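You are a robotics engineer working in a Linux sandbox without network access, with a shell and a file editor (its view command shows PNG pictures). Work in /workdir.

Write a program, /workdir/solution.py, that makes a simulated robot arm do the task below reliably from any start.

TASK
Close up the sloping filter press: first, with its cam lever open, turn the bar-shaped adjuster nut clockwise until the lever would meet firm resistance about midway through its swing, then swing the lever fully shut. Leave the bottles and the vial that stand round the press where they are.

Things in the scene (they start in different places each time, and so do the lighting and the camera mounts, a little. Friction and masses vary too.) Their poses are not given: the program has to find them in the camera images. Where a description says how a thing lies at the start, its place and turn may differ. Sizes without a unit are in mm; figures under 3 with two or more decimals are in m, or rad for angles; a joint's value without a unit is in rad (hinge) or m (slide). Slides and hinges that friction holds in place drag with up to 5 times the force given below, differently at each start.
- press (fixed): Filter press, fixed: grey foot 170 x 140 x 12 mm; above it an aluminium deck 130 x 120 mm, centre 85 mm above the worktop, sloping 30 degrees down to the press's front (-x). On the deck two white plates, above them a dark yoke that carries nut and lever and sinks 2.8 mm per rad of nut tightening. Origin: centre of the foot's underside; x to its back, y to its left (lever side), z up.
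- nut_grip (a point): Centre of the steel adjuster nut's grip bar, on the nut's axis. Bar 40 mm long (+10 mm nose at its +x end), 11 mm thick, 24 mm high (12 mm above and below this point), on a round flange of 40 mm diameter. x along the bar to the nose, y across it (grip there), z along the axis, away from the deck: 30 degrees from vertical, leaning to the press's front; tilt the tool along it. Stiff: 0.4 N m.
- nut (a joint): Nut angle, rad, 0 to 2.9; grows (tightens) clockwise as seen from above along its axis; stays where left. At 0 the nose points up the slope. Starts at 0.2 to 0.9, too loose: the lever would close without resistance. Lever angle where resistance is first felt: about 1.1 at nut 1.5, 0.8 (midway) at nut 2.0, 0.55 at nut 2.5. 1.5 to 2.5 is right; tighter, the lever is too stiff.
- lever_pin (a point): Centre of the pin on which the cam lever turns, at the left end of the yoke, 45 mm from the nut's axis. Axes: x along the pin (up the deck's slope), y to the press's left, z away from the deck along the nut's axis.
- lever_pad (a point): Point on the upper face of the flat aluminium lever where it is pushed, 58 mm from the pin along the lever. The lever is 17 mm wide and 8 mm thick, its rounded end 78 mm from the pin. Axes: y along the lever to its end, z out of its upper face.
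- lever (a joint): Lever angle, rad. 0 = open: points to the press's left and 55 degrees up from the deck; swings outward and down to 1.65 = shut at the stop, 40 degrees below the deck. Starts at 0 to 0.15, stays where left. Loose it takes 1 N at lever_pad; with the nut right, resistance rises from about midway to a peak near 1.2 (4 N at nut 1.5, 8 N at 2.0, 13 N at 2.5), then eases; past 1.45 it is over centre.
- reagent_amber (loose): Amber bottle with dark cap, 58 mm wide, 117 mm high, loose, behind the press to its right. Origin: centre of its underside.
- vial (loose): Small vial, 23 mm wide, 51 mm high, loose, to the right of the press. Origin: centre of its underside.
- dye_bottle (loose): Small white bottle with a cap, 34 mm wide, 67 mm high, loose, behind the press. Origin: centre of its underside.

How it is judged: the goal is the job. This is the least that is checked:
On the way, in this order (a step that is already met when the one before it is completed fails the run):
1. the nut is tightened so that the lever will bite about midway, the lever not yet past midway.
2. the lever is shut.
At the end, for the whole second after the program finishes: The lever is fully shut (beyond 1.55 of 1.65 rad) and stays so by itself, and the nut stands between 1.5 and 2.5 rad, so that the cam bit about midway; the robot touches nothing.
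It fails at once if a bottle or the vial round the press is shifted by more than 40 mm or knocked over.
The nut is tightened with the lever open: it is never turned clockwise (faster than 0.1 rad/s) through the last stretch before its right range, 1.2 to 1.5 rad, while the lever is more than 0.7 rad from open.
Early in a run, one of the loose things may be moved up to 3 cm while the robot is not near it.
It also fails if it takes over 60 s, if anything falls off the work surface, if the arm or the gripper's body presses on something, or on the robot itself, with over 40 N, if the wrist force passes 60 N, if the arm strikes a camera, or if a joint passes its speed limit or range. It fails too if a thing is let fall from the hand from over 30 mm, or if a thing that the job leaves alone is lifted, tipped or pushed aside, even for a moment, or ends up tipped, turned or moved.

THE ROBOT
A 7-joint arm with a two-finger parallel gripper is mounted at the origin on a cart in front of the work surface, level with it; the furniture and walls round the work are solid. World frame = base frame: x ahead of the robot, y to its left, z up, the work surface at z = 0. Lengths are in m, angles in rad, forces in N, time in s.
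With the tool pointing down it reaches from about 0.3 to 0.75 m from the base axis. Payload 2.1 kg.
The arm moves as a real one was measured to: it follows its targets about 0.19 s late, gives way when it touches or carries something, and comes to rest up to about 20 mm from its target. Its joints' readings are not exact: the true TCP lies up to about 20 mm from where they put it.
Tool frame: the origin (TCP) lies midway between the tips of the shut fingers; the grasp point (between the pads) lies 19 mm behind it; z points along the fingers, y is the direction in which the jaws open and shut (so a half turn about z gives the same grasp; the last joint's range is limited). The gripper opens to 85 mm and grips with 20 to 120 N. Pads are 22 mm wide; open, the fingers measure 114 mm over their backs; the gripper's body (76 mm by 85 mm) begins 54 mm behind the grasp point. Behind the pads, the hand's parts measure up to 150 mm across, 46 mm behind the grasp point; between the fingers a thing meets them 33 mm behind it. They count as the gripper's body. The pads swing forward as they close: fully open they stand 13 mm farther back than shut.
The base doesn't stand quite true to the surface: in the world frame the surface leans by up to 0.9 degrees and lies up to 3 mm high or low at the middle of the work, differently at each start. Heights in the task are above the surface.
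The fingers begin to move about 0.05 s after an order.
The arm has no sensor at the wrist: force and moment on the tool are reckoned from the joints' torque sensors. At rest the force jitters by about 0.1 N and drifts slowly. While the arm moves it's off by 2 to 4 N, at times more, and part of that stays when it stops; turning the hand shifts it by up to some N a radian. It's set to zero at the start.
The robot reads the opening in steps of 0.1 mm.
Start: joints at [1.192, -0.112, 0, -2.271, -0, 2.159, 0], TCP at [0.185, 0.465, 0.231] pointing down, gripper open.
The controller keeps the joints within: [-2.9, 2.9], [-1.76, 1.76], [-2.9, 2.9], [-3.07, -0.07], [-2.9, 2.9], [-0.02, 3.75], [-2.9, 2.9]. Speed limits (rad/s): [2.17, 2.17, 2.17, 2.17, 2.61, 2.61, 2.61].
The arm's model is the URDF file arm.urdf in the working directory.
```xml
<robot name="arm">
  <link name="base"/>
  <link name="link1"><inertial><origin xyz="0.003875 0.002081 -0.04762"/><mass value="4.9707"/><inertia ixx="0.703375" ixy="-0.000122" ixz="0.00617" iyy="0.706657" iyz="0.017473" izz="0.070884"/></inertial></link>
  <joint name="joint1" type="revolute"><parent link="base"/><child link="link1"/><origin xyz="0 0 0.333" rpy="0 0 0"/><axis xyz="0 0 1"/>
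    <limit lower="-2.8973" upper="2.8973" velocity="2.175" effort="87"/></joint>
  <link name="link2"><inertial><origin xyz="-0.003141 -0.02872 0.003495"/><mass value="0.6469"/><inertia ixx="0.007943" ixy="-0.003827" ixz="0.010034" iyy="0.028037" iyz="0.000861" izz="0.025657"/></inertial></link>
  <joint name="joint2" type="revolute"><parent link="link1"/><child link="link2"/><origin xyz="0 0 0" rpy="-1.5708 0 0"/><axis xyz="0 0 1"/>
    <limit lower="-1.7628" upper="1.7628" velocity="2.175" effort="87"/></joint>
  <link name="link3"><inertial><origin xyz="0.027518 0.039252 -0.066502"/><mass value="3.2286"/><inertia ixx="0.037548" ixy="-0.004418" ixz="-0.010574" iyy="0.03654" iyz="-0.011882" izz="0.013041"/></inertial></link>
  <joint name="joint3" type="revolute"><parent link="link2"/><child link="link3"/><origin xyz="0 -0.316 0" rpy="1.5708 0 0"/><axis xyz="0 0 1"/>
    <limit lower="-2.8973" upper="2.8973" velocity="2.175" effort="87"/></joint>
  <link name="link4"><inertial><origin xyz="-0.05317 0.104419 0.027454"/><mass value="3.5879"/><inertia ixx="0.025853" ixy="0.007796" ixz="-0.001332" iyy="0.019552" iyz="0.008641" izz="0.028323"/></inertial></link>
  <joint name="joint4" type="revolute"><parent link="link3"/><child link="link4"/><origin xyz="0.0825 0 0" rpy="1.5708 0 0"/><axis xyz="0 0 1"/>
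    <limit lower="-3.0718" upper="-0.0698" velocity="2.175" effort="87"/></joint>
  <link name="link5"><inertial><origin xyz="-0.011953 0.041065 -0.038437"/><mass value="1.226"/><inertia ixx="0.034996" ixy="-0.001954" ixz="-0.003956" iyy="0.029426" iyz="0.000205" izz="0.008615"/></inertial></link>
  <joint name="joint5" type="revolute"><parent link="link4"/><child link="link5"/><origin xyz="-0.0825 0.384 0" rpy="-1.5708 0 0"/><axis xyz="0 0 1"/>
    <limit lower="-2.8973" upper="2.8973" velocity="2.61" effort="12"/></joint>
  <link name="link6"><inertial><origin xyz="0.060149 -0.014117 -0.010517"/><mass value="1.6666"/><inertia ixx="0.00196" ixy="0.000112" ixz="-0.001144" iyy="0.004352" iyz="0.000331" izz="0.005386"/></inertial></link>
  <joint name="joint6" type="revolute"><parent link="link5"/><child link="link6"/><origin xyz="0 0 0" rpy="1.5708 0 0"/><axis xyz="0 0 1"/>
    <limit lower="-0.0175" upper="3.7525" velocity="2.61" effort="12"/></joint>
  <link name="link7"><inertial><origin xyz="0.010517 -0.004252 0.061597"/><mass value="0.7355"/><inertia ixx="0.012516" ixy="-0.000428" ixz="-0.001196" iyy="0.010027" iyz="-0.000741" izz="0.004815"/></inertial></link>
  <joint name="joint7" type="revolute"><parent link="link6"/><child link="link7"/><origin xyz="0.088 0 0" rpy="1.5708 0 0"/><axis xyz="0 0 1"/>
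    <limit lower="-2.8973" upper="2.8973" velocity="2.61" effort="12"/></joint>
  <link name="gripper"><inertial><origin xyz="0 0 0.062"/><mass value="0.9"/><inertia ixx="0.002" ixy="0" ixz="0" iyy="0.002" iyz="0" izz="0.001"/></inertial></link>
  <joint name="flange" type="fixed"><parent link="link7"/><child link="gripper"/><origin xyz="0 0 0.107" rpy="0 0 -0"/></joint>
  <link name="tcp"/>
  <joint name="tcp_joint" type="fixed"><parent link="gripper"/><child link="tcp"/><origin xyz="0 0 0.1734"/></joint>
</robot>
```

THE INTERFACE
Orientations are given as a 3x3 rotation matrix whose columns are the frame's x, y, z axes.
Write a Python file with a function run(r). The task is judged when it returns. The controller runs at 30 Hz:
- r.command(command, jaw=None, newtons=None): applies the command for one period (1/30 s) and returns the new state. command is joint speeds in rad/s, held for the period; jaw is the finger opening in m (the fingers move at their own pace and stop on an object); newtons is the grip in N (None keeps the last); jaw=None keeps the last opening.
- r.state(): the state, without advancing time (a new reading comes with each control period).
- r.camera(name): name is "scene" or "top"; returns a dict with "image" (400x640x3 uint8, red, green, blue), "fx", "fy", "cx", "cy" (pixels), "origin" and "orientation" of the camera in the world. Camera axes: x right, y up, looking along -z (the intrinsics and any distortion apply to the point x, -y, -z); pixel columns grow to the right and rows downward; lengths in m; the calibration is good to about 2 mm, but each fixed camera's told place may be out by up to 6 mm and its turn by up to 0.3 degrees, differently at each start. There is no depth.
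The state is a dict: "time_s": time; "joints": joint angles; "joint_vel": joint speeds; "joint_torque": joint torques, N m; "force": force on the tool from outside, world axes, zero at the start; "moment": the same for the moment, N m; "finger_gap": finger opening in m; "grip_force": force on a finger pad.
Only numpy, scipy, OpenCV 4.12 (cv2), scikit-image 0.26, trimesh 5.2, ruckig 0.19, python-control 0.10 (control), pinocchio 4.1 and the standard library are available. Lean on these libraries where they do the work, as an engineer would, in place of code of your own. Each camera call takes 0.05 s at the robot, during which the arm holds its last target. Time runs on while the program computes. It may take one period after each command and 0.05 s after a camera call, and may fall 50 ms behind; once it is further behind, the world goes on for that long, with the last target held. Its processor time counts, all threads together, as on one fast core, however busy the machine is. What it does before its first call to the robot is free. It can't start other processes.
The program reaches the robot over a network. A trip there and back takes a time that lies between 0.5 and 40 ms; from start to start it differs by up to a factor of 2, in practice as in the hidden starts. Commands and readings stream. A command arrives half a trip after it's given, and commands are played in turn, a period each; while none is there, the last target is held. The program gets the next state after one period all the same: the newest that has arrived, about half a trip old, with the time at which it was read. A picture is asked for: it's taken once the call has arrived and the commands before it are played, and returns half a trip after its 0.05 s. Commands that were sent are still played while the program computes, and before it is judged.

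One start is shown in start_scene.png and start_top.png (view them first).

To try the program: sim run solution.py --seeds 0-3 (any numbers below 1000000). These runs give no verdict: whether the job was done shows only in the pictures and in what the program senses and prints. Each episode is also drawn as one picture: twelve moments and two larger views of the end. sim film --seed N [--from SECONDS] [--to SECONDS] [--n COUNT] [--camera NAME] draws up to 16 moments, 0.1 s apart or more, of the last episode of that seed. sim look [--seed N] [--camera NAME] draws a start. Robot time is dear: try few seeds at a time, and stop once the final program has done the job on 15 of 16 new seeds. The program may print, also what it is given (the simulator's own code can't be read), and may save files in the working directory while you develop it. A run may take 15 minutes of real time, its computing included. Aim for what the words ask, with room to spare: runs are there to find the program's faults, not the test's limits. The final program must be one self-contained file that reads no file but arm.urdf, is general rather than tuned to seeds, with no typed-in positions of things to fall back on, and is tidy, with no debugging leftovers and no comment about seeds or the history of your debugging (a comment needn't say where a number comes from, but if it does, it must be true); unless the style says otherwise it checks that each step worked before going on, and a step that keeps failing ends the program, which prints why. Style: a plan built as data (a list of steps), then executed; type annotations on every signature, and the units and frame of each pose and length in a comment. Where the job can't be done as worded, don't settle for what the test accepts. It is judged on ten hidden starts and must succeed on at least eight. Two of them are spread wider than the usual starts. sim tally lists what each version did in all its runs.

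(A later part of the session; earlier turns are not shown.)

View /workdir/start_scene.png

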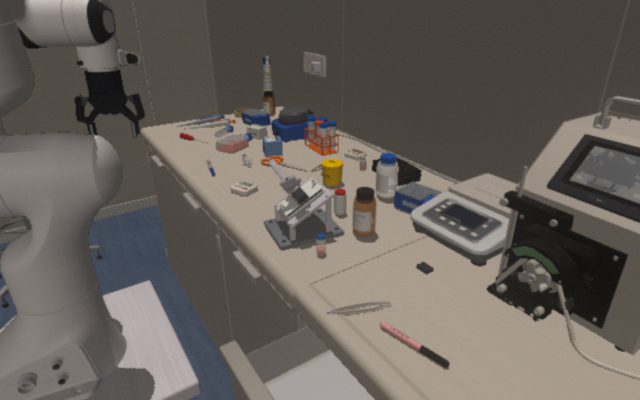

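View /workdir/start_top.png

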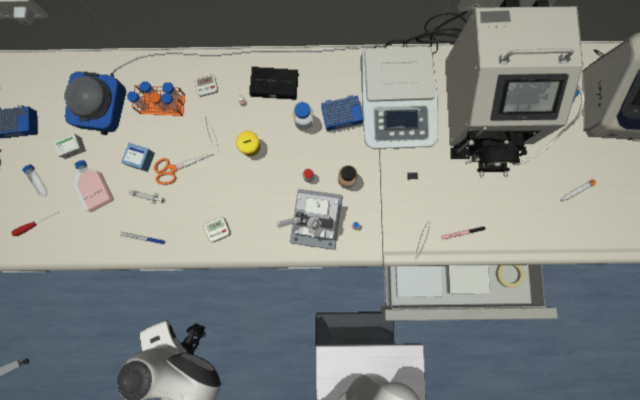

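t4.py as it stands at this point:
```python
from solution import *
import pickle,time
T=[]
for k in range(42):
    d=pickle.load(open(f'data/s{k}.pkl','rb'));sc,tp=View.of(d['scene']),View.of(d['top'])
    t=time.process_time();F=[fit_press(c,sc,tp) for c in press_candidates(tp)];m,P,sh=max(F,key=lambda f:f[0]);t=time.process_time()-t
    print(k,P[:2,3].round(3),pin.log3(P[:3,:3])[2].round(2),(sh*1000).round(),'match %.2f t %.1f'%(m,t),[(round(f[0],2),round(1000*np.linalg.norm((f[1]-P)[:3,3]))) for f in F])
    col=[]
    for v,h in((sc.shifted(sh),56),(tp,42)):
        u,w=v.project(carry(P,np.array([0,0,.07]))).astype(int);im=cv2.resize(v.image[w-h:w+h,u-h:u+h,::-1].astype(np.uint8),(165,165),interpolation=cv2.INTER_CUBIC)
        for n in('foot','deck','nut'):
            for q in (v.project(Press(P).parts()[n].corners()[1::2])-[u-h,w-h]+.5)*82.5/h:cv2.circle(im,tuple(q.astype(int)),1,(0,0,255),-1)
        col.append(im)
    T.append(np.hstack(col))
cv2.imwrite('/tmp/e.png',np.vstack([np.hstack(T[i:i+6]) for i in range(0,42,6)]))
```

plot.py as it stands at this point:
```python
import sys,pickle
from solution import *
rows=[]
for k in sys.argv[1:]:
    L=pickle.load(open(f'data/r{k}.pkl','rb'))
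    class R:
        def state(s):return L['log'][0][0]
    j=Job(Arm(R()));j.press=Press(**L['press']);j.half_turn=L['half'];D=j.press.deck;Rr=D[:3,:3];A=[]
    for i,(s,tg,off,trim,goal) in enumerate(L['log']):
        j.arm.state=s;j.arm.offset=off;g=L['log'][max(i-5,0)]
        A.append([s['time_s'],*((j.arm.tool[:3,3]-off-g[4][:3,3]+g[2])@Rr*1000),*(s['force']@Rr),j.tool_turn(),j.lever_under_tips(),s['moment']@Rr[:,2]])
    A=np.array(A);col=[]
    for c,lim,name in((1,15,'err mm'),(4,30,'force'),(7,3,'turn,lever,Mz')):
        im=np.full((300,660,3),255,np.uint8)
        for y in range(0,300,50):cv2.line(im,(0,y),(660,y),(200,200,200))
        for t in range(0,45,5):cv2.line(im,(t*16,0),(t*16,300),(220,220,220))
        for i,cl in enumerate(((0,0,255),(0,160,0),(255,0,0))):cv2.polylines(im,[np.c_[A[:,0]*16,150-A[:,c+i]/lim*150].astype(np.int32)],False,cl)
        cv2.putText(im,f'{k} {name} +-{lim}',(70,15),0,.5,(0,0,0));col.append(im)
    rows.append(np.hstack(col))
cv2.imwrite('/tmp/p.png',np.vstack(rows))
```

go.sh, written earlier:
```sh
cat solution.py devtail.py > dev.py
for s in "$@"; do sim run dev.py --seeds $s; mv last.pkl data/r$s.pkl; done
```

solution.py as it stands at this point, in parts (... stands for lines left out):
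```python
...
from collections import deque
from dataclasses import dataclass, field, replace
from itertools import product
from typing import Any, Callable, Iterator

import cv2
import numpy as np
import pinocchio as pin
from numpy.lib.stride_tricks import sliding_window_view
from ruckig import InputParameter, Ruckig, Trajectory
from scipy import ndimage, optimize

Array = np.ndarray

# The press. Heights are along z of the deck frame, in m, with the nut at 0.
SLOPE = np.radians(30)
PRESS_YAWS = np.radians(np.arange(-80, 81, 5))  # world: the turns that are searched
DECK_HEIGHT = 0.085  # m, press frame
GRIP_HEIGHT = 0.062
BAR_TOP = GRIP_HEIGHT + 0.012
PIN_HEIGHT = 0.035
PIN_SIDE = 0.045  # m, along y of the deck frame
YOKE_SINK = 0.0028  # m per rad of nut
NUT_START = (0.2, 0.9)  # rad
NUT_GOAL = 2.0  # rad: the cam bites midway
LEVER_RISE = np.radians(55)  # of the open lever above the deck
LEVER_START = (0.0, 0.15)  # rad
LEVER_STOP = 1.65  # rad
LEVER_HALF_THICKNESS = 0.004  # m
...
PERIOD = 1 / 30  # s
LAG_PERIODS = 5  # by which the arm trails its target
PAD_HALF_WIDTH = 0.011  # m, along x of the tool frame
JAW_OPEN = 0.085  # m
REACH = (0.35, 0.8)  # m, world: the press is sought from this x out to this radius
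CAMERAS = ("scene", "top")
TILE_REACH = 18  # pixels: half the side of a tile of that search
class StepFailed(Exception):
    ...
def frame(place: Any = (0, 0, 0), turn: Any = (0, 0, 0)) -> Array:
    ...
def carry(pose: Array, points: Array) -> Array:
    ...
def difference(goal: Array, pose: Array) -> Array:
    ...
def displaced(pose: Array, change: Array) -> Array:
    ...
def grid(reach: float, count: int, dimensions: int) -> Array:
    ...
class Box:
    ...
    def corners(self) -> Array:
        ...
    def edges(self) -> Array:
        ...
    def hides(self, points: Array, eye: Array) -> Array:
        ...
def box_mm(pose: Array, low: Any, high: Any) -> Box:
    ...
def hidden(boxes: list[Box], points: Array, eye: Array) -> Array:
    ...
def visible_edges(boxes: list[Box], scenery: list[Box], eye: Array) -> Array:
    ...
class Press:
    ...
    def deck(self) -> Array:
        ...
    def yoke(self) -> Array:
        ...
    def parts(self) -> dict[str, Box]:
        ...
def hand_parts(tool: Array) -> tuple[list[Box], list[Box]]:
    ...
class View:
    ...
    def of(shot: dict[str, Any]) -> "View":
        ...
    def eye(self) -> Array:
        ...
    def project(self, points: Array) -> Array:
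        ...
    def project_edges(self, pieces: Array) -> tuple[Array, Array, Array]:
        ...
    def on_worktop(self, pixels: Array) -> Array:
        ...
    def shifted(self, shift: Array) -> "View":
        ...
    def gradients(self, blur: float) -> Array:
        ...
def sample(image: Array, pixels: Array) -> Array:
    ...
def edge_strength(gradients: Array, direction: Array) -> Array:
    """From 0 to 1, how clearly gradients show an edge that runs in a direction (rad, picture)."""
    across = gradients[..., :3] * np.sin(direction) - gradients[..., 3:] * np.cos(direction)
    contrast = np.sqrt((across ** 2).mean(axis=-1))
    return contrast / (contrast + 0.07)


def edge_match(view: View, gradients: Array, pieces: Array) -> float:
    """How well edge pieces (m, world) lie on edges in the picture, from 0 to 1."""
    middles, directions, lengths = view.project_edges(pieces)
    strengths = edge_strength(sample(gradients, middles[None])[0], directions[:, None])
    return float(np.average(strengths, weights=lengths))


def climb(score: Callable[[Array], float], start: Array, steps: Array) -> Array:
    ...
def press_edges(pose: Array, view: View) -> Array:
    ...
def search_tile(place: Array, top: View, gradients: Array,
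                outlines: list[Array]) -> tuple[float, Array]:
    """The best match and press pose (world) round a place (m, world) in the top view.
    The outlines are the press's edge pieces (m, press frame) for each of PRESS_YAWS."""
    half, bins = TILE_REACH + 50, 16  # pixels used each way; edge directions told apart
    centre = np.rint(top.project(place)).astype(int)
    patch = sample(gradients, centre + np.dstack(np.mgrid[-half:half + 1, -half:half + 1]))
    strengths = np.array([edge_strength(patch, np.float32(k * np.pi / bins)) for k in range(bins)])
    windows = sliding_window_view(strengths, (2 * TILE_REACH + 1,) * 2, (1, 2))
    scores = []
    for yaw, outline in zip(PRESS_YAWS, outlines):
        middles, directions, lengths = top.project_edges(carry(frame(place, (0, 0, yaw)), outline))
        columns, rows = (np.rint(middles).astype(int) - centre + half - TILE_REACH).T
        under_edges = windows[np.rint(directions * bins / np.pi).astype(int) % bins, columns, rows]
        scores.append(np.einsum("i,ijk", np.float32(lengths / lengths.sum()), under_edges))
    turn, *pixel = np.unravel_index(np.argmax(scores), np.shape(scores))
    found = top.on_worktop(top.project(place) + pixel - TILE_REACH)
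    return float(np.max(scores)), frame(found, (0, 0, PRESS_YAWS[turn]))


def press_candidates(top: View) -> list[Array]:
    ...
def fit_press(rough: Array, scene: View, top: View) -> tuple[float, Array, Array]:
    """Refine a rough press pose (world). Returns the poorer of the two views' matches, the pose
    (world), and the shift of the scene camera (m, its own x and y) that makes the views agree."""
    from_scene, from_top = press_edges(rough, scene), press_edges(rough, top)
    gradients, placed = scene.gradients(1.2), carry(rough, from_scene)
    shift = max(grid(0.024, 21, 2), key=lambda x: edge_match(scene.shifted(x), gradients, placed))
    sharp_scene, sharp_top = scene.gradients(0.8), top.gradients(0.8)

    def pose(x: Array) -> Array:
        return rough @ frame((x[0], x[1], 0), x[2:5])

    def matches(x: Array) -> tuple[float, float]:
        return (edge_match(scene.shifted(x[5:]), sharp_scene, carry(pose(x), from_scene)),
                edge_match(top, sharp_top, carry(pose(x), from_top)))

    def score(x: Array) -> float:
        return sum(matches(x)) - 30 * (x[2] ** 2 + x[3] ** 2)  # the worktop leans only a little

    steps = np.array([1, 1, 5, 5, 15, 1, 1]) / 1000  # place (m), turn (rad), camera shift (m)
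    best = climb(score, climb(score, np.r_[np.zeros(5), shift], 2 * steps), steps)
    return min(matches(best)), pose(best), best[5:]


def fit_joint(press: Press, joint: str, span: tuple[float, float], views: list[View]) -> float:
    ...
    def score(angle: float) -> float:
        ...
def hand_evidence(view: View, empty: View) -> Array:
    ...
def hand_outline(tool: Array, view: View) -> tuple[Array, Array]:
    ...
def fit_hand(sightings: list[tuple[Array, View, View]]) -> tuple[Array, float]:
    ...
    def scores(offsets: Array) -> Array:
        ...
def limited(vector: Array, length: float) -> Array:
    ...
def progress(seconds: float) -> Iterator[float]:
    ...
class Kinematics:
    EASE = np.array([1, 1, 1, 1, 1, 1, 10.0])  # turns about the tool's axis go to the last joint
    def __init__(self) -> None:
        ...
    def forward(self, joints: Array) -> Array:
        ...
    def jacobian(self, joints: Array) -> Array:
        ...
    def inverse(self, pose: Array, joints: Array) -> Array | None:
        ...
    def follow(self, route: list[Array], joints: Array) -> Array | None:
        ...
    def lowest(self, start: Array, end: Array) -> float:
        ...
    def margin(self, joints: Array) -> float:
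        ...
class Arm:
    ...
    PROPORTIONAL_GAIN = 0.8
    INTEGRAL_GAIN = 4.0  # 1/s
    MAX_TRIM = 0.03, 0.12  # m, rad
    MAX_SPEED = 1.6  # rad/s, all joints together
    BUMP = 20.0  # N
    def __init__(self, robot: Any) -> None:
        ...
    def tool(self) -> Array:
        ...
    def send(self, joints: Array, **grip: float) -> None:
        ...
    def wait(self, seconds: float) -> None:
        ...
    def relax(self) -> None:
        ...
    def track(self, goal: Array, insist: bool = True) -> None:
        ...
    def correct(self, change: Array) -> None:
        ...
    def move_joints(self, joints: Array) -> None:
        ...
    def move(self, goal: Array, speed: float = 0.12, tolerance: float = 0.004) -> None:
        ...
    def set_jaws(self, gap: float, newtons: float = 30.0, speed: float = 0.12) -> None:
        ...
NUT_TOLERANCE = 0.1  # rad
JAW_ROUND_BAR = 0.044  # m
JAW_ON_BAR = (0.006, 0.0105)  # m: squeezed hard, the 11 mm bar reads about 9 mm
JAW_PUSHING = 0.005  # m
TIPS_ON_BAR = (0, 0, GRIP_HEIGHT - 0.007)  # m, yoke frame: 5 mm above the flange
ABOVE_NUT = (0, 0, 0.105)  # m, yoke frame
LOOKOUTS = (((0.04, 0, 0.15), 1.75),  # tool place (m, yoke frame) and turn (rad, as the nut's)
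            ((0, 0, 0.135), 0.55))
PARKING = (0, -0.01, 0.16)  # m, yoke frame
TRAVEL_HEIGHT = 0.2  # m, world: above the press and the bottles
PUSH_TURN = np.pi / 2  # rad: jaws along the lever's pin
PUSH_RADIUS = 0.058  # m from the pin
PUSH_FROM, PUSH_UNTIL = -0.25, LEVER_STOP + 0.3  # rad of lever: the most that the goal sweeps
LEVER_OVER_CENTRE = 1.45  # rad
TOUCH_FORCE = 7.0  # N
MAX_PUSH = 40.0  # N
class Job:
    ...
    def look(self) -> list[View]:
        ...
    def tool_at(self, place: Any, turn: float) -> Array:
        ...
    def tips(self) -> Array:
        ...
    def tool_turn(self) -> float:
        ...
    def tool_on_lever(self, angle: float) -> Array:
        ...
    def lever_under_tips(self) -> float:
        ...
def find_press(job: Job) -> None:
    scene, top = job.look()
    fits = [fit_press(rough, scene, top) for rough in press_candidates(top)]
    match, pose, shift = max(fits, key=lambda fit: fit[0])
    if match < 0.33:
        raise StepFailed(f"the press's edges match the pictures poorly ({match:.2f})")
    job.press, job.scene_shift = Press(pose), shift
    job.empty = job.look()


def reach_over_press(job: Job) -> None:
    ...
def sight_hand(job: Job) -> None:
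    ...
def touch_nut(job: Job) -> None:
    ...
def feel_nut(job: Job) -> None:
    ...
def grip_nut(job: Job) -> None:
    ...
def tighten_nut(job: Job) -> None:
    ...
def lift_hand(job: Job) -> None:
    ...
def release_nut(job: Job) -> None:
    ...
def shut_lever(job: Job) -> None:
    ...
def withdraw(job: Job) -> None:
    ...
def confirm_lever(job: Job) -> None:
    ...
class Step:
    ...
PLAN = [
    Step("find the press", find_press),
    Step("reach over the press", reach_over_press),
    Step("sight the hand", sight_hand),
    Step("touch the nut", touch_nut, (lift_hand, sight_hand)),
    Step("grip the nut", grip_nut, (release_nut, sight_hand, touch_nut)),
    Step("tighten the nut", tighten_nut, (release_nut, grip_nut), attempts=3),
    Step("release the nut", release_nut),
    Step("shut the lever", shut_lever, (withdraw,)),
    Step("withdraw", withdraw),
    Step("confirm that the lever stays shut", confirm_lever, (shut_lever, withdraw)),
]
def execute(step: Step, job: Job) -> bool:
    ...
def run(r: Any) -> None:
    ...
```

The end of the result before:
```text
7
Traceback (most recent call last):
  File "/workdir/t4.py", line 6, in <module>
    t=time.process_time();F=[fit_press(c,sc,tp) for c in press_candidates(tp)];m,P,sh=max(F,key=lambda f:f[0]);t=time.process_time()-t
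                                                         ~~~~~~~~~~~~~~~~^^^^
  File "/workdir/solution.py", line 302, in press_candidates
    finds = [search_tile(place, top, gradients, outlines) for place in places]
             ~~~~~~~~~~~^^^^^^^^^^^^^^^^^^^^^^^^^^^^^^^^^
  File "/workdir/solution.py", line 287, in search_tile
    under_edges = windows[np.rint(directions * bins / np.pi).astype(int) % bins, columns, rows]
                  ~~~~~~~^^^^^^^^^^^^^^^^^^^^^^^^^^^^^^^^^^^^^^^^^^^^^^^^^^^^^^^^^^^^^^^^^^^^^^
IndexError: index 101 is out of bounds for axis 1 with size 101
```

```bash
cd /workdir; sed -i 's/TILE_REACH + 50/TILE_REACH + 72/; s/from scipy import ndimage, optimize/from scipy import optimize/' solution.py; grep -n ndimage solution.py; OMP_NUM_THREADS=1 python t4.py
```

```text
0 [0.578 0.015] -0.34 [ 3. -2.] match 0.44 t 2.8 [(0.44, 0), (0.29, 415), (0.29, 412), (0.32, 250)]
1 [0.578 0.217] -0.06 [-9.  1.] match 0.49 t 2.4 [(0.49, 0), (0.33, 636), (0.35, 386), (0.3, 19)]
2 [0.574 0.108] -0.19 [8. 1.] match 0.47 t 2.4 [(0.47, 0), (0.34, 294), (0.34, 67), (0.31, 276)]
3 [ 0.553 -0.014] 0.28 [5. 2.] match 0.48 t 2.5 [(0.48, 0), (0.37, 268), (0.32, 252), (0.32, 69)]
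4 [0.622 0.184] -0.08 [-1. -2.] match 0.45 t 2.5 [(0.3, 561), (0.37, 356), (0.45, 0), (0.35, 174)]
5 [0.509 0.117] 0.04 [-1.  1.] match 0.50 t 2.6 [(0.5, 0), (0.39, 384), (0.29, 524), (0.32, 32)]
6 [0.521 0.004] 0.19 [ 3. -8.] match 0.43 t 2.6 [(0.43, 0), (0.37, 323), (0.27, 51), (0.28, 66)]
7 [0.614 0.097] -0.74 [2. 3.] match 0.52 t 2.3 [(0.52, 0), (0.37, 277), (0.34, 252), (0.32, 101)]
8 [0.537 0.178] -0.25 [-2. -0.] match 0.51 t 2.4 [(0.51, 0), (0.35, 389), (0.27, 553), (0.35, 14)]
9 [0.529 0.237] 0.43 [ 7. -2.] match 0.45 t 2.4 [(0.45, 0), (0.4, 461), (0.32, 637), (0.29, 643)]
10 [0.541 0.197] -0.09 [-2. -7.] match 0.46 t 2.4 [(0.46, 0), (0.3, 394), (0.29, 376), (0.33, 568)]
11 [0.545 0.08 ] -0.45 [-1.  6.] match 0.44 t 2.6 [(0.44, 0), (0.3, 522), (0.29, 491), (0.37, 330)]
12 [0.524 0.138] -0.09 [-2.  3.] match 0.43 t 2.4 [(0.43, 0), (0.32, 544), (0.4, 389), (0.34, 65)]
13 [0.605 0.232] -0.06 [4. 0.] match 0.46 t 2.5 [(0.46, 0), (0.31, 623), (0.32, 398), (0.24, 170)]
14 [0.523 0.056] -0.26 [-0.  0.] match 0.46 t 2.6 [(0.46, 0), (0.46, 6), (0.27, 463), (0.33, 343)]
15 [0.563 0.272] 0.06 [-6.  2.] match 0.44 t 2.5 [(0.44, 0), (0.37, 462), (0.29, 30), (0.24, 582)]
16 [0.538 0.119] -0.07 [-2. -7.] match 0.49 t 2.5 [(0.49, 0), (0.42, 369), (0.32, 68), (0.32, 314)]
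17 [0.548 0.073] -0.07 [-5. -3.] match 0.43 t 2.6 [(0.42, 0), (0.33, 302), (0.43, 0), (0.31, 488)]
18 [0.587 0.161] -0.37 [-6.  3.] match 0.51 t 2.4 [(0.51, 0), (0.48, 3), (0.36, 363), (0.24, 535)]
19 [0.62  0.192] -0.13 [5. 7.] match 0.46 t 2.5 [(0.46, 0), (0.39, 362), (0.31, 236), (0.31, 567)]
20 [0.592 0.099] 0.31 [-0. -4.] match 0.48 t 2.6 [(0.48, 0), (0.48, 0), (0.31, 297), (0.35, 184)]
21 [0.582 0.174] -0.1 [ 2. -6.] match 0.42 t 2.4 [(0.31, 599), (0.42, 0), (0.29, 331), (0.35, 7)]
22 [0.531 0.07 ] 0.27 [2. 4.] match 0.48 t 2.5 [(0.48, 0), (0.24, 483), (0.34, 343), (0.48, 0)]
23 [0.583 0.186] 0.21 [ 4. -4.] match 0.45 t 2.3 [(0.45, 0), (0.45, 0), (0.24, 589), (0.31, 367)]
24 [0.538 0.039] 0.32 [-5.  7.] match 0.46 t 2.4 [(0.46, 0), (0.32, 272), (0.32, 53), (0.3, 251)]
25 [0.546 0.183] 0.08 [-5.  4.] match 0.40 t 2.3 [(0.4, 0), (0.38, 402), (0.28, 86), (0.25, 259)]
26 [0.478 0.063] 0.03 [-2.  3.] match 0.51 t 2.5 [(0.5, 0), (0.5, 0), (0.51, 0), (0.51, 0)]
27 [0.55  0.127] -0.32 [5. 1.] match 0.49 t 2.5 [(0.49, 0), (0.4, 367), (0.28, 525), (0.32, 474)]
28 [0.528 0.225] -0.58 [-4.  3.] match 0.48 t 2.7 [(0.48, 0), (0.36, 445), (0.33, 407), (0.27, 64)]
29 [0.553 0.146] -0.43 [-10.  -1.] match 0.51 t 2.3 [(0.51, 0), (0.31, 543), (0.27, 576), (0.38, 374)]
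30 [0.516 0.058] -0.1 [-7. -2.] match 0.48 t 2.5 [(0.48, 0), (0.48, 0), (0.33, 325), (0.34, 60)]
31 [ 0.588 -0.008] -0.03 [6. 1.] match 0.49 t 2.4 [(0.49, 0), (0.34, 237), (0.37, 56), (0.34, 215)]
32 [0.58  0.105] 0.27 [-3.  8.] match 0.43 t 2.5 [(0.43, 0), (0.34, 489), (0.41, 320), (0.34, 67)]
33 [0.495 0.16 ] 0.24 [-5.  1.] match 0.46 t 2.4 [(0.46, 0), (0.25, 577), (0.24, 588), (0.34, 428)]
34 [0.57  0.215] -0.03 [ 2. -1.] match 0.47 t 2.5 [(0.47, 0), (0.47, 0), (0.32, 404), (0.25, 352)]
35 [0.529 0.018] 0.53 [-6.  3.] match 0.41 t 2.4 [(0.41, 0), (0.36, 316), (0.28, 64), (0.28, 280)]
36 [0.552 0.143] 0.13 [-3. -9.] match 0.47 t 2.6 [(0.47, 0), (0.39, 372), (0.3, 53), (0.3, 423)]
37 [0.554 0.229] 0.55 [-2.  7.] match 0.48 t 2.3 [(0.48, 0), (0.25, 623), (0.35, 437), (0.3, 55)]
38 [0.502 0.08 ] -0.16 [-1.  7.] match 0.43 t 2.3 [(0.43, 0), (0.43, 0), (0.38, 375), (0.39, 5)]
39 [0.505 0.062] 0.06 [-5. -1.] match 0.48 t 2.5 [(0.48, 0), (0.31, 338), (0.48, 0), (0.3, 95)]
40 [0.583 0.14 ] -0.39 [ -1. -13.] match 0.53 t 2.6 [(0.53, 0), (0.53, 0), (0.39, 347), (0.29, 364)]
41 [0.553 0.219] 0.68 [-7. -4.] match 0.43 t 2.2 [(0.43, 0), (0.36, 426), (0.27, 619), (0.3, 376)]
```

```bash
cd /workdir; python - <<'E'
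s=open('solution.py').read()
def rep(a,b):
    global s
    assert s.count(a)==1,a
    s=s.replace(a,b)
rep('''pieces: Array) -> float:
    """How well edge pieces (m, world) lie on edges in the picture, from 0 to 1."""''','''pieces: Array, skew: float = 0.0) -> float:
    """From 0 to 1, how well edge pieces (m, world) lie on edges in the picture that run at an
    angle of skew (rad) to them."""''')
rep("directions[:, None])","directions[:, None] + skew)")
rep("    windows = sliding","    strengths -= 0.7 * np.roll(strengths, bins // 2, axis=0)  # clutter has edges every way\n    windows = sliding")
rep('''    def matches(x: Array) -> tuple[float, float]:
        return (edge_match(scene.shifted(x[5:]), sharp_scene, carry(pose(x), from_scene)),
                edge_match(top, sharp_top, carry(pose(x), from_top)))
''','''    def match(x: Array, skew: float = 0.0) -> float:
        return (edge_match(scene.shifted(x[5:]), sharp_scene, carry(pose(x), from_scene), skew)
                + edge_match(top, sharp_top, carry(pose(x), from_top), skew)) / 2
''')
rep("sum(matches(x)) - 30 *","match(x) - 15 *")
rep("min(matches(best)), pose","match(best) - match(best, np.pi / 2), pose")
rep('''Returns the poorer of the two views' matches, the pose
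    (world), and the shift of the scene camera (m, its own x and y) that makes the views agree."""''','''Returns the match less that of crosswise edges, the
    pose (world), and the scene camera's shift (m, its own x and y) that makes the views agree."""''')
open('solution.py','w').write(s)
E
OMP_NUM_THREADS=1 python t4.py
```

```text
0 [0.578 0.016] -0.34 [ 3. -2.] match 0.27 t 2.6 [(0.27, 0), (0.14, 255), (0.05, 436), (0.07, 248)]
1 [0.578 0.217] -0.05 [-9.  1.] match 0.30 t 2.5 [(0.3, 0), (0.13, 361), (0.09, 588), (0.09, 345)]
2 [0.574 0.108] -0.19 [8. 2.] match 0.27 t 2.3 [(0.27, 0), (0.1, 294), (0.1, 67), (0.09, 276)]
3 [ 0.553 -0.014] 0.27 [5. 2.] match 0.30 t 2.6 [(0.3, 0), (0.13, 238), (0.1, 59), (0.04, 132)]
4 [0.622 0.184] -0.08 [-1. -2.] match 0.28 t 2.5 [(0.28, 0), (0.13, 316), (0.08, 219), (0.08, 303)]
5 [0.509 0.117] 0.04 [-1.  1.] match 0.32 t 2.5 [(0.32, 0), (0.11, 343), (0.21, 34), (0.1, 348)]
6 [0.521 0.004] 0.19 [ 3. -8.] match 0.28 t 2.5 [(0.28, 0), (0.14, 292), (0.07, 50), (0.08, 280)]
7 [0.614 0.097] -0.75 [1. 3.] match 0.34 t 2.5 [(0.34, 0), (0.12, 256), (0.06, 241), (0.11, 62)]
8 [0.537 0.178] -0.25 [-3. -0.] match 0.32 t 2.4 [(0.32, 0), (0.14, 386), (0.24, 14), (0.08, 300)]
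9 [0.529 0.237] 0.43 [ 7. -2.] match 0.28 t 2.3 [(0.28, 0), (0.12, 429), (0.07, 340), (0.05, 88)]
10 [0.541 0.197] -0.09 [-1. -7.] match 0.31 t 2.4 [(0.31, 0), (0.14, 400), (0.09, 85), (0.1, 372)]
11 [0.545 0.08 ] -0.45 [-1.  6.] match 0.28 t 2.5 [(0.28, 0), (0.09, 288), (0.09, 264), (0.06, 504)]
12 [0.524 0.138] -0.09 [-2.  3.] match 0.28 t 2.4 [(0.28, 0), (0.15, 368), (0.05, 570), (0.09, 349)]
13 [0.605 0.232] -0.06 [4. 0.] match 0.30 t 2.4 [(0.3, 0), (0.11, 380), (0.08, 429), (0.08, 445)]
14 [0.523 0.056] -0.26 [-0.  0.] match 0.32 t 2.3 [(0.32, 0), (0.29, 6), (0.09, 298), (0.07, 295)]
15 [0.563 0.272] 0.06 [-6.  1.] match 0.28 t 2.6 [(0.28, 0), (0.1, 424), (0.07, 92), (0.08, 324)]
16 [0.538 0.119] -0.07 [-2. -7.] match 0.31 t 2.5 [(0.31, 0), (0.15, 350), (0.08, 68), (0.07, 284)]
17 [0.548 0.073] -0.07 [-5. -3.] match 0.27 t 2.6 [(0.27, 0), (0.27, 0), (0.14, 303), (0.19, 23)]
18 [0.587 0.161] -0.37 [-6.  3.] match 0.33 t 2.5 [(0.33, 0), (0.32, 3), (0.14, 341), (0.08, 245)]
19 [0.623 0.191] -0.12 [8. 8.] match 0.30 t 2.4 [(0.3, 0), (0.09, 319), (0.08, 234), (0.11, 310)]
20 [0.592 0.099] 0.3 [-1. -4.] match 0.31 t 2.5 [(0.31, 0), (0.12, 276), (0.3, 0), (0.12, 277)]
21 [0.582 0.174] -0.1 [ 2. -6.] match 0.28 t 2.4 [(0.28, 0), (0.1, 331), (0.09, 266), (0.08, 590)]
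22 [0.531 0.07 ] 0.27 [2. 4.] match 0.29 t 2.4 [(0.29, 0), (0.1, 302), (0.29, 0), (0.08, 472)]
23 [0.583 0.186] 0.21 [ 4. -4.] match 0.27 t 2.4 [(0.27, 0), (0.27, 0), (0.14, 369), (0.08, 262)]
24 [0.538 0.039] 0.32 [-5.  7.] match 0.28 t 2.4 [(0.28, 0), (0.11, 279), (0.06, 188), (0.09, 73)]
25 [0.546 0.183] 0.08 [-5.  4.] match 0.23 t 2.3 [(0.23, 0), (0.11, 361), (0.09, 89), (0.08, 287)]
26 [0.478 0.063] 0.03 [-2.  3.] match 0.32 t 2.3 [(0.32, 0), (0.32, 0), (0.32, 0), (0.32, 0)]
27 [0.55  0.127] -0.32 [5. 1.] match 0.30 t 2.3 [(0.3, 0), (0.15, 349), (0.09, 68), (0.2, 28)]
28 [0.528 0.225] -0.58 [-4.  3.] match 0.32 t 2.5 [(0.32, 0), (0.15, 428), (0.08, 387), (0.07, 327)]
29 [0.553 0.146] -0.43 [-10.  -1.] match 0.34 t 2.3 [(0.34, 0), (0.14, 352), (0.06, 571), (0.07, 531)]
30 [0.516 0.058] -0.1 [-7. -2.] match 0.28 t 2.5 [(0.28, 0), (0.28, 0), (0.15, 323), (0.11, 62)]
31 [ 0.588 -0.008] -0.03 [6. 1.] match 0.27 t 2.4 [(0.27, 0), (0.15, 237), (0.1, 239), (0.27, 0)]
32 [0.58  0.105] 0.27 [-3.  8.] match 0.28 t 2.3 [(0.28, 0), (0.15, 302), (0.07, 282), (0.08, 239)]
33 [0.495 0.16 ] 0.24 [-5.  1.] match 0.29 t 2.5 [(0.29, 0), (0.11, 389), (0.29, 0), (0.08, 568)]
34 [0.57  0.214] -0.04 [ 3. -1.] match 0.30 t 2.5 [(0.3, 0), (0.3, 0), (0.14, 403), (0.07, 405)]
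35 [0.529 0.018] 0.53 [-6.  3.] match 0.26 t 2.6 [(0.26, 0), (0.14, 295), (0.09, 295), (0.08, 292)]
36 [0.552 0.144] 0.13 [-3. -9.] match 0.29 t 2.4 [(0.29, 0), (0.15, 355), (0.12, 67), (0.08, 274)]
37 [0.554 0.229] 0.55 [-2.  7.] match 0.28 t 2.3 [(0.28, 0), (0.14, 417), (0.08, 614), (0.08, 313)]
38 [0.502 0.08 ] -0.16 [-1.  7.] match 0.29 t 2.2 [(0.29, 0), (0.29, 0), (0.26, 5), (0.12, 339)]
39 [0.505 0.062] 0.06 [-6. -2.] match 0.30 t 2.6 [(0.3, 0), (0.13, 331), (0.3, 0), (0.13, 57)]
40 [0.583 0.14 ] -0.39 [ -1. -14.] match 0.32 t 2.6 [(0.32, 0), (0.32, 0), (0.14, 330), (0.07, 557)]
41 [0.553 0.219] 0.68 [-7. -4.] match 0.28 t 2.4 [(0.28, 0), (0.14, 410), (0.09, 378), (0.08, 611)]
```

```bash
cd /workdir; sed -i 's/match < 0.33/match < 0.18/' solution.py; sed -n '1,55p' solution.py; echo ...; sed -n '/^class Arm/,$p' solution.py; awk 'length>100' solution.py
```

```bash
cd /workdir; grep -c "match < 0.18" solution.py && bash go.sh 11 26 35; python plot.py 11 26 35
```

```text
"""Close up the sloping filter press: tighten the adjuster nut, then shut the cam lever.

Units are m, rad, s and N throughout; a pose is a 4x4 homogeneous matrix. Frames:
  world  the robot's base frame, as the cameras see it
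  press  centre of the foot's underside; x to the back, y to the lever side, z up
  deck   centre of the deck's face; x up the slope, y to the lever side, z along the nut's axis
  yoke   the deck frame, lowered by as much as the nut has sunk the yoke
  tool   between the tips of the shut fingers; z along the fingers, y along the jaws' travel
"""
from collections import deque
from dataclasses import dataclass, field, replace
from itertools import product
from typing import Any, Callable, Iterator

import cv2
import numpy as np
import pinocchio as pin
from numpy.lib.stride_tricks import sliding_window_view
from ruckig import InputParameter, Ruckig, Trajectory
from scipy import optimize

Array = np.ndarray

# The press. Heights are along z of the deck frame, in m, with the nut at 0.
SLOPE = np.radians(30)
PRESS_YAWS = np.radians(np.arange(-80, 81, 5))  # world: the turns that are searched
DECK_HEIGHT = 0.085  # m, press frame
GRIP_HEIGHT = 0.062
BAR_TOP = GRIP_HEIGHT + 0.012
PIN_HEIGHT = 0.035
PIN_SIDE = 0.045  # m, along y of the deck frame
YOKE_SINK = 0.0028  # m per rad of nut
NUT_START = (0.2, 0.9)  # rad
NUT_GOAL = 2.0  # rad: the cam bites midway
LEVER_RISE = np.radians(55)  # of the open lever above the deck
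LEVER_START = (0.0, 0.15)  # rad
LEVER_STOP = 1.65  # rad
LEVER_HALF_THICKNESS = 0.004  # m

# The robot.
PERIOD = 1 / 30  # s
LAG_PERIODS = 5  # by which the arm trails its target
PAD_HALF_WIDTH = 0.011  # m, along x of the tool frame
JAW_OPEN = 0.085  # m
REACH = (0.35, 0.8)  # m, world: the press is sought from this x out to this radius
CAMERAS = ("scene", "top")
TILE_REACH = 18  # pixels: half the side of a tile of that search


class StepFailed(Exception):
    """A step's own check did not pass."""


# ---------------------------------------------------------------- geometry

...
class Arm:
    """Tool control in the world frame, with feedback against the arm's friction and give."""
    PROPORTIONAL_GAIN = 0.8
    INTEGRAL_GAIN = 4.0  # 1/s
    MAX_TRIM = 0.03, 0.12  # m, rad
    MAX_SPEED = 1.6  # rad/s, all joints together
    BUMP = 20.0  # N

    def __init__(self, robot: Any) -> None:
        self.kinematics = Kinematics()
        self.robot = robot
        self.state = robot.state()
        self.target = np.array(self.state["joints"])  # rad
        self.offset = np.zeros(3)  # m, world: the true tool less where the joints put it
        self.trim = np.zeros(6)  # m and rad, world: added to the goal to make the tool get there
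        self.error = np.zeros(6)  # m and rad, world: by which the tool last missed its goal
        self.goals = deque([self.tool], maxlen=LAG_PERIODS + 1)  # the latest poses, world

    @property
    def tool(self) -> Array:
        """The tool's pose (world)."""
        return frame(self.offset) @ self.kinematics.forward(self.state["joints"])

    def send(self, joints: Array, **grip: float) -> None:
        """Move the joint target toward the given angles (rad) for one period."""
        model = self.kinematics.model
        joints = np.clip(joints, model.lowerPositionLimit + 0.04, model.upperPositionLimit - 0.04)
        speeds = limited((joints - self.target) / PERIOD, self.MAX_SPEED)
        self.target = self.target + speeds * PERIOD
        self.state = self.robot.command(speeds, **grip)

    def wait(self, seconds: float) -> None:
        for _ in range(round(seconds / PERIOD)):
            self.send(self.target)

    def relax(self) -> None:
        """Take the pose the tool is in as the goal, so that the arm stops straining."""
        self.goals.extend([self.tool] * (LAG_PERIODS + 1))
        self.trim, self.error = np.zeros(6), np.zeros(6)
        start, end = self.target, np.array(self.state["joints"])
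        for share in np.linspace(0.125, 1, 8):
            self.send(start + share * (end - start))

    def track(self, goal: Array, insist: bool = True) -> None:
        """Follow a goal pose (world) for one period; unless insisting, yield to what is touched."""
        self.goals.append(goal)
        if insist:
            error = difference(self.goals[0], self.tool)
            trim = (self.trim + self.INTEGRAL_GAIN * PERIOD * error
                    + self.PROPORTIONAL_GAIN * (error - self.error))
            self.error = error
            self.trim = np.r_[limited(trim[:3], self.MAX_TRIM[0]),
                              limited(trim[3:], self.MAX_TRIM[1])]
        aim = frame(-self.offset) @ displaced(goal, self.trim)
        joints = self.kinematics.inverse(aim, self.target)
        if joints is None:
            raise StepFailed("a pose is out of reach")
        self.send(joints)

    def correct(self, change: Array) -> None:
        """Take note that the tool stands so far (m, world) from where it was thought to be."""
        self.offset = self.offset + change
        self.goals.extend([frame(change) @ self.goals[-1]] * (LAG_PERIODS + 1))

    def move_joints(self, joints: Array) -> None:
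        """Travel through free space to joint angles (rad)."""
        start = self.target
        for share in progress(np.linalg.norm(joints - start) / (0.8 * self.MAX_SPEED)):
            self.send(start + share * (joints - start))
        self.wait(0.3)
        goal = frame(self.offset) @ self.kinematics.forward(joints)
        self.goals.extend([goal] * (LAG_PERIODS + 1))
        if np.abs(self.state["joints"] - joints).max() > 0.15:
            raise StepFailed("the arm did not follow its joint targets")

    def move(self, goal: Array, speed: float = 0.12, tolerance: float = 0.004) -> None:
        """Go straight to a pose (world) at a speed (m/s) and settle within a tolerance (m)."""
        start = self.goals[-1]
        change = difference(goal, start)
        forces = deque([self.state["force"]], maxlen=20)  # the reading drifts with the pose
        seconds = max(np.linalg.norm(change[:3]) / speed, np.linalg.norm(change[3:]) / 1.1)
        for share in progress(seconds):
            self.track(displaced(start, share * change))
            forces.append(self.state["force"])
            if np.linalg.norm(forces[-1] - forces[0]) > self.BUMP:
                raise StepFailed("the hand ran into something")
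        for period in range(45):
            self.track(goal)
            miss = np.linalg.norm(difference(goal, self.tool)[:3])
            if period >= LAG_PERIODS and miss < tolerance:
                return
        if miss > 2.5 * tolerance:
            raise StepFailed(f"the hand stopped {1000 * miss:.0f} mm from its goal")

    def set_jaws(self, gap: float, newtons: float = 30.0, speed: float = 0.12) -> None:
        """Move the fingers to a gap (m) at a speed (m/s)."""
        start = self.state["finger_gap"]
        for opening in np.linspace(start, gap, 2 + int(abs(gap - start) / speed / PERIOD))[1:]:
            self.send(self.target, jaw=float(min(opening, JAW_OPEN)), newtons=newtons)
        self.wait(0.2)


# ---------------------------------------------------------------- the steps

NUT_TOLERANCE = 0.1  # rad
JAW_ROUND_BAR = 0.044  # m
JAW_ON_BAR = (0.006, 0.0105)  # m: squeezed hard, the 11 mm bar reads about 9 mm
JAW_PUSHING = 0.005  # m
TIPS_ON_BAR = (0, 0, GRIP_HEIGHT - 0.007)  # m, yoke frame: 5 mm above the flange
ABOVE_NUT = (0, 0, 0.105)  # m, yoke frame
LOOKOUTS = (((0.04, 0, 0.15), 1.75),  # tool place (m, yoke frame) and turn (rad, as the nut's)
            ((0, 0, 0.135), 0.55))
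PARKING = (0, -0.01, 0.16)  # m, yoke frame
TRAVEL_HEIGHT = 0.2  # m, world: above the press and the bottles
PUSH_TURN = np.pi / 2  # rad: jaws along the lever's pin
PUSH_RADIUS = 0.058  # m from the pin
PUSH_FROM, PUSH_UNTIL = -0.25, LEVER_STOP + 0.3  # rad of lever: the most that the goal sweeps
LEVER_OVER_CENTRE = 1.45  # rad
TOUCH_FORCE = 7.0  # N
MAX_PUSH = 40.0  # N


@dataclass
class Job:
    """What the steps share."""
    arm: Arm
    press: Press = field(init=False)
    empty: list[View] = field(init=False)  # the views before the arm came in
    scene_shift: Array = field(default_factory=lambda: np.zeros(2))  # m, that camera's x and y
    half_turn: float = 0.0  # rad, 0 or pi: which way round the hand is held

    def look(self) -> list[View]:
        scene, top = (View.of(self.arm.robot.camera(name)) for name in CAMERAS)
        return [scene.shifted(self.scene_shift), top]

    def tool_at(self, place: Any, turn: float) -> Array:
        """Tool pose (world) at a place (m, yoke frame), square to a nut at an angle (rad)."""
        about_axis = frame(place, (0, 0, -turn - self.half_turn))
        return self.press.yoke @ about_axis @ frame(turn=(np.pi, 0, 0))

    def tips(self) -> Array:
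        """Where the tool is (m, yoke frame)."""
        return carry(np.linalg.inv(self.press.yoke), self.arm.tool[:3, 3])

    def tool_turn(self) -> float:
        """The angle (rad) of a nut to which the jaws are square."""
        along_bar = self.press.deck[:3, :3].T @ self.arm.tool[:3, 0]
        turn = np.arctan2(-along_bar[1], along_bar[0]) - self.half_turn
        return float((turn + np.pi) % (2 * np.pi) - np.pi)

    def tool_on_lever(self, angle: float) -> Array:
        """Tool pose (world) in which the fingertips just touch a lever at an angle (rad)."""
        rise = LEVER_RISE - angle
        stand_off = LEVER_HALF_THICKNESS + PAD_HALF_WIDTH * abs(np.sin(rise))
        lever = frame((0, PIN_SIDE, PIN_HEIGHT), (rise, 0, 0))
        radius = PUSH_RADIUS - 0.006 * np.sin(rise)  # the touching edge changes sides at level
        return self.tool_at(carry(lever, np.array([0, radius, stand_off])), PUSH_TURN)

    def lever_under_tips(self) -> float:
        """The angle (rad) at which the lever would touch the fingertips where they are now."""
        tip = self.tips()
        side = tip[1] - PIN_SIDE + np.array([-PAD_HALF_WIDTH, PAD_HALF_WIDTH])
        height = tip[2] - PIN_HEIGHT
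        rises = np.arctan2(height, side) - LEVER_HALF_THICKNESS / np.hypot(height, side)
        return float(LEVER_RISE - rises.min())


def find_press(job: Job) -> None:
    scene, top = job.look()
    fits = [fit_press(rough, scene, top) for rough in press_candidates(top)]
    match, pose, shift = max(fits, key=lambda fit: fit[0])
    if match < 0.18:
        raise StepFailed(f"the press's edges match the pictures poorly ({match:.2f})")
    job.press, job.scene_shift = Press(pose), shift
    job.empty = job.look()


def reach_over_press(job: Job) -> None:
    """Go to the first lookout, in the posture that keeps off joint limits and singularities and
    changes least during the job: the error of the joints' readings then hardly changes either."""
    arm, kinematics = job.arm, job.arm.kinematics
    job.half_turn = 0.0
    route = [*(job.tool_at(*lookout) for lookout in LOOKOUTS),
             job.tool_at(TIPS_ON_BAR, NUT_START[0]), job.tool_at(TIPS_ON_BAR, NUT_GOAL + 0.2),
             job.tool_at(ABOVE_NUT, NUT_GOAL),
             *(job.tool_on_lever(angle) for angle in np.linspace(PUSH_FROM, PUSH_UNTIL, 5)),
             job.tool_at((0, 0.1, 0.12), PUSH_TURN), job.tool_at(PARKING, PUSH_TURN)]
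    bearing = np.arctan2(job.press.pose[1, 3], job.press.pose[0, 3])
    options = []
    for elbow, wrist in product(np.linspace(-0.9, 0.9, 5), np.linspace(-1.6, 1.6, 5)):
        guess = np.array([bearing - elbow, -0.3, elbow, -2.5, wrist, 2.6, 1.5 - wrist])
        path = kinematics.follow(route, guess)
        if path is None or kinematics.lowest(arm.target, path[0]) < TRAVEL_HEIGHT:
            continue
        travel = np.linalg.norm(np.diff(path[:, :6], axis=0), axis=1).sum()
        agility = min(np.linalg.svdvals(kinematics.jacobian(joints))[-1] for joints in path)
        for turn in (0.0, -np.pi, np.pi):
            turned = path + turn * np.eye(7)[6]
            margin = kinematics.margin(turned)
            if margin > 0.04:
                options.append((travel + 0.1 / agility + 0.4 / margin, abs(turn), turned[0]))
    if not options:
        raise StepFailed("no posture of the arm reaches both the nut and the lever")
    _, job.half_turn, joints = min(options, key=lambda option: option[0])
    arm.move_joints(joints)


def sight_hand(job: Job) -> None:
    """Measure where the hand really is, with the cameras that measured the press."""
    arm, sightings = job.arm, []
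    for lookout in LOOKOUTS:
        arm.move(job.tool_at(*lookout), tolerance=0.008)
        arm.set_jaws(JAW_OPEN)
        sightings += [(arm.tool, view, empty) for view, empty in zip(job.look(), job.empty)]
    change, match = fit_hand(sightings)
    if match < 0.2:
        raise StepFailed(f"the hand's outline matches the pictures poorly ({match:.2f})")
    arm.correct(change)


def touch_nut(job: Job) -> None:
    """Set the fingertips down on top of the bar, to know their height better than by sight."""
    arm, axis = job.arm, job.press.deck[:3, 2]
    reach = 0.018  # m either side of where the top is expected
    arm.set_jaws(JAW_PUSHING)
    arm.move(job.tool_at((0, 0, BAR_TOP + reach), job.press.nut), speed=0.06)
    free_force, heights = arm.state["force"], deque(maxlen=6)
    for height in np.arange(BAR_TOP + reach, BAR_TOP - reach, -0.014 * PERIOD):
        arm.track(job.tool_at((0, 0, height), job.press.nut))
        heights.append(job.tips()[2])
        halted = heights[0] - heights[-1] < 0.0005 and heights[-1] - height > 0.004
        if halted and (arm.state["force"] - free_force) @ axis > TOUCH_FORCE:
            arm.relax()
            arm.correct(axis * (BAR_TOP - heights[-1]))
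            return
    raise StepFailed("the fingertips did not meet the bar")


def feel_nut(job: Job) -> None:
    """With the bar squeezed, let the hand settle on it and read the nut's angle off the hand."""
    arm = job.arm
    for _ in range(12):
        before = job.tool_turn()
        arm.relax()
        gap = arm.state["finger_gap"]
        flat = JAW_ON_BAR[0] < gap < JAW_ON_BAR[1]
        if flat and abs(job.tool_turn() - before) < 0.01:
            break
    if not flat:
        raise StepFailed(f"the jaws do not lie flat on the bar (gap {1000 * gap:.1f} mm)")
    job.press.nut = job.tool_turn()
    across = arm.tool[:3, 1]  # the bar has centred the hand in this direction
    arm.correct(across * (across @ difference(job.tool_at(TIPS_ON_BAR, 0), arm.tool)[:3]))


def grip_nut(job: Job) -> None:
    """Close on the bar, lightly and then hard; the squeeze squares hand and bar to each other."""
    arm = job.arm
    arm.move(job.tool_at((0, 0, BAR_TOP + 0.006), job.press.nut), speed=0.04)
    arm.set_jaws(JAW_ROUND_BAR)
    arm.move(job.tool_at(TIPS_ON_BAR, job.press.nut), speed=0.025, tolerance=0.002)
    arm.set_jaws(0.0, speed=0.05)
    arm.relax()
    arm.set_jaws(0.0, newtons=120.0)
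    feel_nut(job)
    print(f"nut gripped at {job.press.nut:.2f} rad")


def tighten_nut(job: Job) -> None:
    """Turn the hand until it really stands at the goal angle; the bar guides its place."""
    arm = job.arm
    start, turned = arm.goals[-1], 0.0
    for period in range(round(6 / PERIOD)):
        remaining = NUT_GOAL - job.tool_turn()
        wound_up = job.press.nut + turned - job.tool_turn()
        if abs(remaining) < 0.015 or abs(wound_up) > 0.5:
            break
        top_speed = min(0.7, 0.07 * (period + 1))  # rad/s
        turned += np.sign(remaining) * min(top_speed, 0.08 + 2 * abs(remaining)) * PERIOD
        arm.track(start @ frame((0, 0, YOKE_SINK * turned), (0, 0, turned)), insist=False)
    feel_nut(job)
    if abs(job.press.nut - NUT_GOAL) > NUT_TOLERANCE:
        raise StepFailed(f"the nut stands at {job.press.nut:.2f} rad")
    print(f"nut tightened to {job.press.nut:.2f} rad")


def lift_hand(job: Job) -> None:
    job.arm.move(job.tool_at(ABOVE_NUT, job.tool_turn()), speed=0.06, tolerance=0.008)


def release_nut(job: Job) -> None:
    job.arm.set_jaws(JAW_ROUND_BAR)
    if job.arm.state["finger_gap"] < JAW_ROUND_BAR / 2:
        raise StepFailed("the jaws did not open")
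    lift_hand(job)


def shut_lever(job: Job) -> None:
    """Push the lever round with the fingertips until its stop halts them."""
    arm = job.arm
    arm.set_jaws(JAW_PUSHING)
    angle = PUSH_FROM
    arm.move(job.tool_on_lever(angle), speed=0.07)
    free_force, easiest, reached = arm.state["force"], np.inf, deque(maxlen=8)
    for _ in range(round(8 / PERIOD)):
        reached.append(job.lever_under_tips())
        face = job.press.deck @ frame(turn=(LEVER_RISE - reached[-1], 0, 0))
        push = (arm.state["force"] - free_force) @ face[:3, 2]
        if reached[-1] > LEVER_OVER_CENTRE:
            easiest = min(easiest, push)
            halted = reached[-1] - reached[0] < 0.01 and angle > LEVER_STOP
            if halted and push > easiest + TOUCH_FORCE:
                print(f"lever met its stop at {reached[-1]:.2f} rad")
                arm.relax()
                return
        if push > MAX_PUSH:
            raise StepFailed(f"the lever resists with {push:.0f} N at {reached[-1]:.2f} rad")
        speed = 0.45 if angle < LEVER_OVER_CENTRE else 0.2  # rad/s
        angle = min(angle + speed * PERIOD, reached[-1] + 0.25, PUSH_UNTIL)
        arm.track(job.tool_on_lever(angle))
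    raise StepFailed(f"no stop was felt; the fingertips got to {reached[-1]:.2f} rad")


def withdraw(job: Job) -> None:
    """Lift the hand straight out along the nut's axis and park it clear of the lever."""
    tip = job.tips()
    lifted = (tip[0], tip[1] + 0.01, max(tip[2], 0.12))  # m, yoke frame
    job.arm.move(job.tool_at(lifted, PUSH_TURN), tolerance=0.01)
    job.arm.move(job.tool_at(PARKING, PUSH_TURN), tolerance=0.01)


def confirm_lever(job: Job) -> None:
    """See from above that the lever has stayed down by itself."""
    seen = fit_joint(job.press, "lever", (0.0, LEVER_STOP), job.look()[1:])
    if seen < LEVER_OVER_CENTRE:
        raise StepFailed(f"the lever is seen at {seen:.2f} rad")
    print(f"lever seen at {seen:.2f} rad")


# ---------------------------------------------------------------- the plan

@dataclass(frozen=True)
class Step:
    name: str
    action: Callable[[Job], None]  # raises StepFailed unless it has worked
    recovery: tuple[Callable[[Job], None], ...] = ()  # done before each further attempt
    attempts: int = 2


PLAN = [
    Step("find the press", find_press),
    Step("reach over the press", reach_over_press),
    Step("sight the hand", sight_hand),
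    Step("touch the nut", touch_nut, (lift_hand, sight_hand)),
    Step("grip the nut", grip_nut, (release_nut, sight_hand, touch_nut)),
    Step("tighten the nut", tighten_nut, (release_nut, grip_nut), attempts=3),
    Step("release the nut", release_nut),
    Step("shut the lever", shut_lever, (withdraw,)),
    Step("withdraw", withdraw),
    Step("confirm that the lever stays shut", confirm_lever, (shut_lever, withdraw)),
]


def execute(step: Step, job: Job) -> bool:
    """Carry out a step, recovering and trying again if it fails; tell whether it worked."""
    for attempt in range(step.attempts):
        try:
            for action in (*(step.recovery if attempt else ()), step.action):
                action(job)
            return True
        except StepFailed as reason:
            print(f"{step.name}, attempt {attempt + 1}: {reason}")
            job.arm.relax()
    return False


def run(r: Any) -> None:
    job = Job(Arm(r))
    for step in PLAN:
        if not execute(step, job):
            print(f"stopped: could not {step.name}")
            return
    print("the press is closed")
```

```text
1
seed 11: ran (35.3 s, 2.86 s of it while the program computed)
  peaks (forces smoothed over 0.04 s; joint_speed as a share of its limit): {'wrist_N': 16.34, 'joint_speed': 0.41}
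  printed:
      press [0.54 0.08] -0.45 q [ 0.65 -0.27 -0.37 -2.54 -0.83  2.53 -0.03]
      hand match 0.46
      correct (deck mm) [ -8.96 -12.     0.62] gap 0.085008
      correct (deck mm) [ 0.    0.   -2.52] gap 0.004968
      correct (deck mm) [-1.56 -2.48 -0.02] gap 0.00828
    nut gripped at 0.56 rad
      correct (deck mm) [ 0.12 -0.06 -0.  ] gap 0.00828
    nut tightened to 2.00 rad
    lever met its stop at 1.67 rad
    lever seen at 1.65 rad
    the press is closed
       [0.0, 4.3, 7.5, 12.3, 17.4, 20.5, 22.6, 30.3, 33.9, 33.9]
seed 11 drawn, picture: /workdir/pics/film_48_11.png
1 run
seed 26: ran (36.33 s, 3.38 s of it while the program computed)
  peaks (forces smoothed over 0.04 s; joint_speed as a share of its limit): {'wrist_N': 17.4, 'joint_speed': 0.43}
  printed:
      press [0.48 0.06] 0.03 q [ 0.65 -0.66 -0.61 -2.85 -0.93  2.67 -0.6 ]
      hand match 0.44
      correct (deck mm) [-14.36  -0.15  -0.21] gap 0.085008
      correct (deck mm) [ 0.    0.   -0.86] gap 0.004968
      correct (deck mm) [-0.74 -1.16 -0.01] gap 0.008556
    nut gripped at 0.56 rad
      correct (deck mm) [ 2.91 -1.35 -0.02] gap 0.008418
    nut tightened to 2.01 rad
    lever met its stop at 1.66 rad
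    lever seen at 1.62 rad
    the press is closed
       [0.0, 5.2, 8.3, 13.3, 18.5, 21.6, 23.7, 31.3, 34.9, 34.9]
seed 26 drawn, picture: /workdir/pics/film_49_26.png
1 run
seed 35: ran (35.92 s, 2.61 s of it while the program computed)
  peaks (forces smoothed over 0.04 s; joint_speed as a share of its limit): {'wrist_N': 15.7, 'joint_speed': 0.51}
  printed:
      press [0.53 0.02] 0.53 q [-0.45 -0.37  0.38 -2.64  0.87  2.58  0.46]
      hand match 0.42
      correct (deck mm) [-7.67  6.62 -1.34] gap 0.085008
      correct (deck mm) [ 0.   -0.   -5.82] gap 0.004968
      correct (deck mm) [ 1.14  1.92 -0.02] gap 0.008418
    nut gripped at 0.54 rad
      correct (deck mm) [-2.37  1.09  0.  ] gap 0.008418
    nut tightened to 2.00 rad
    lever met its stop at 1.69 rad
    lever seen at 1.65 rad
    the press is closed
       [0.0, 4.9, 8.1, 12.9, 18.1, 21.2, 23.3, 31.0, 34.5, 34.5]
seed 35 drawn, picture: /workdir/pics/film_50_35.png
1 run
```

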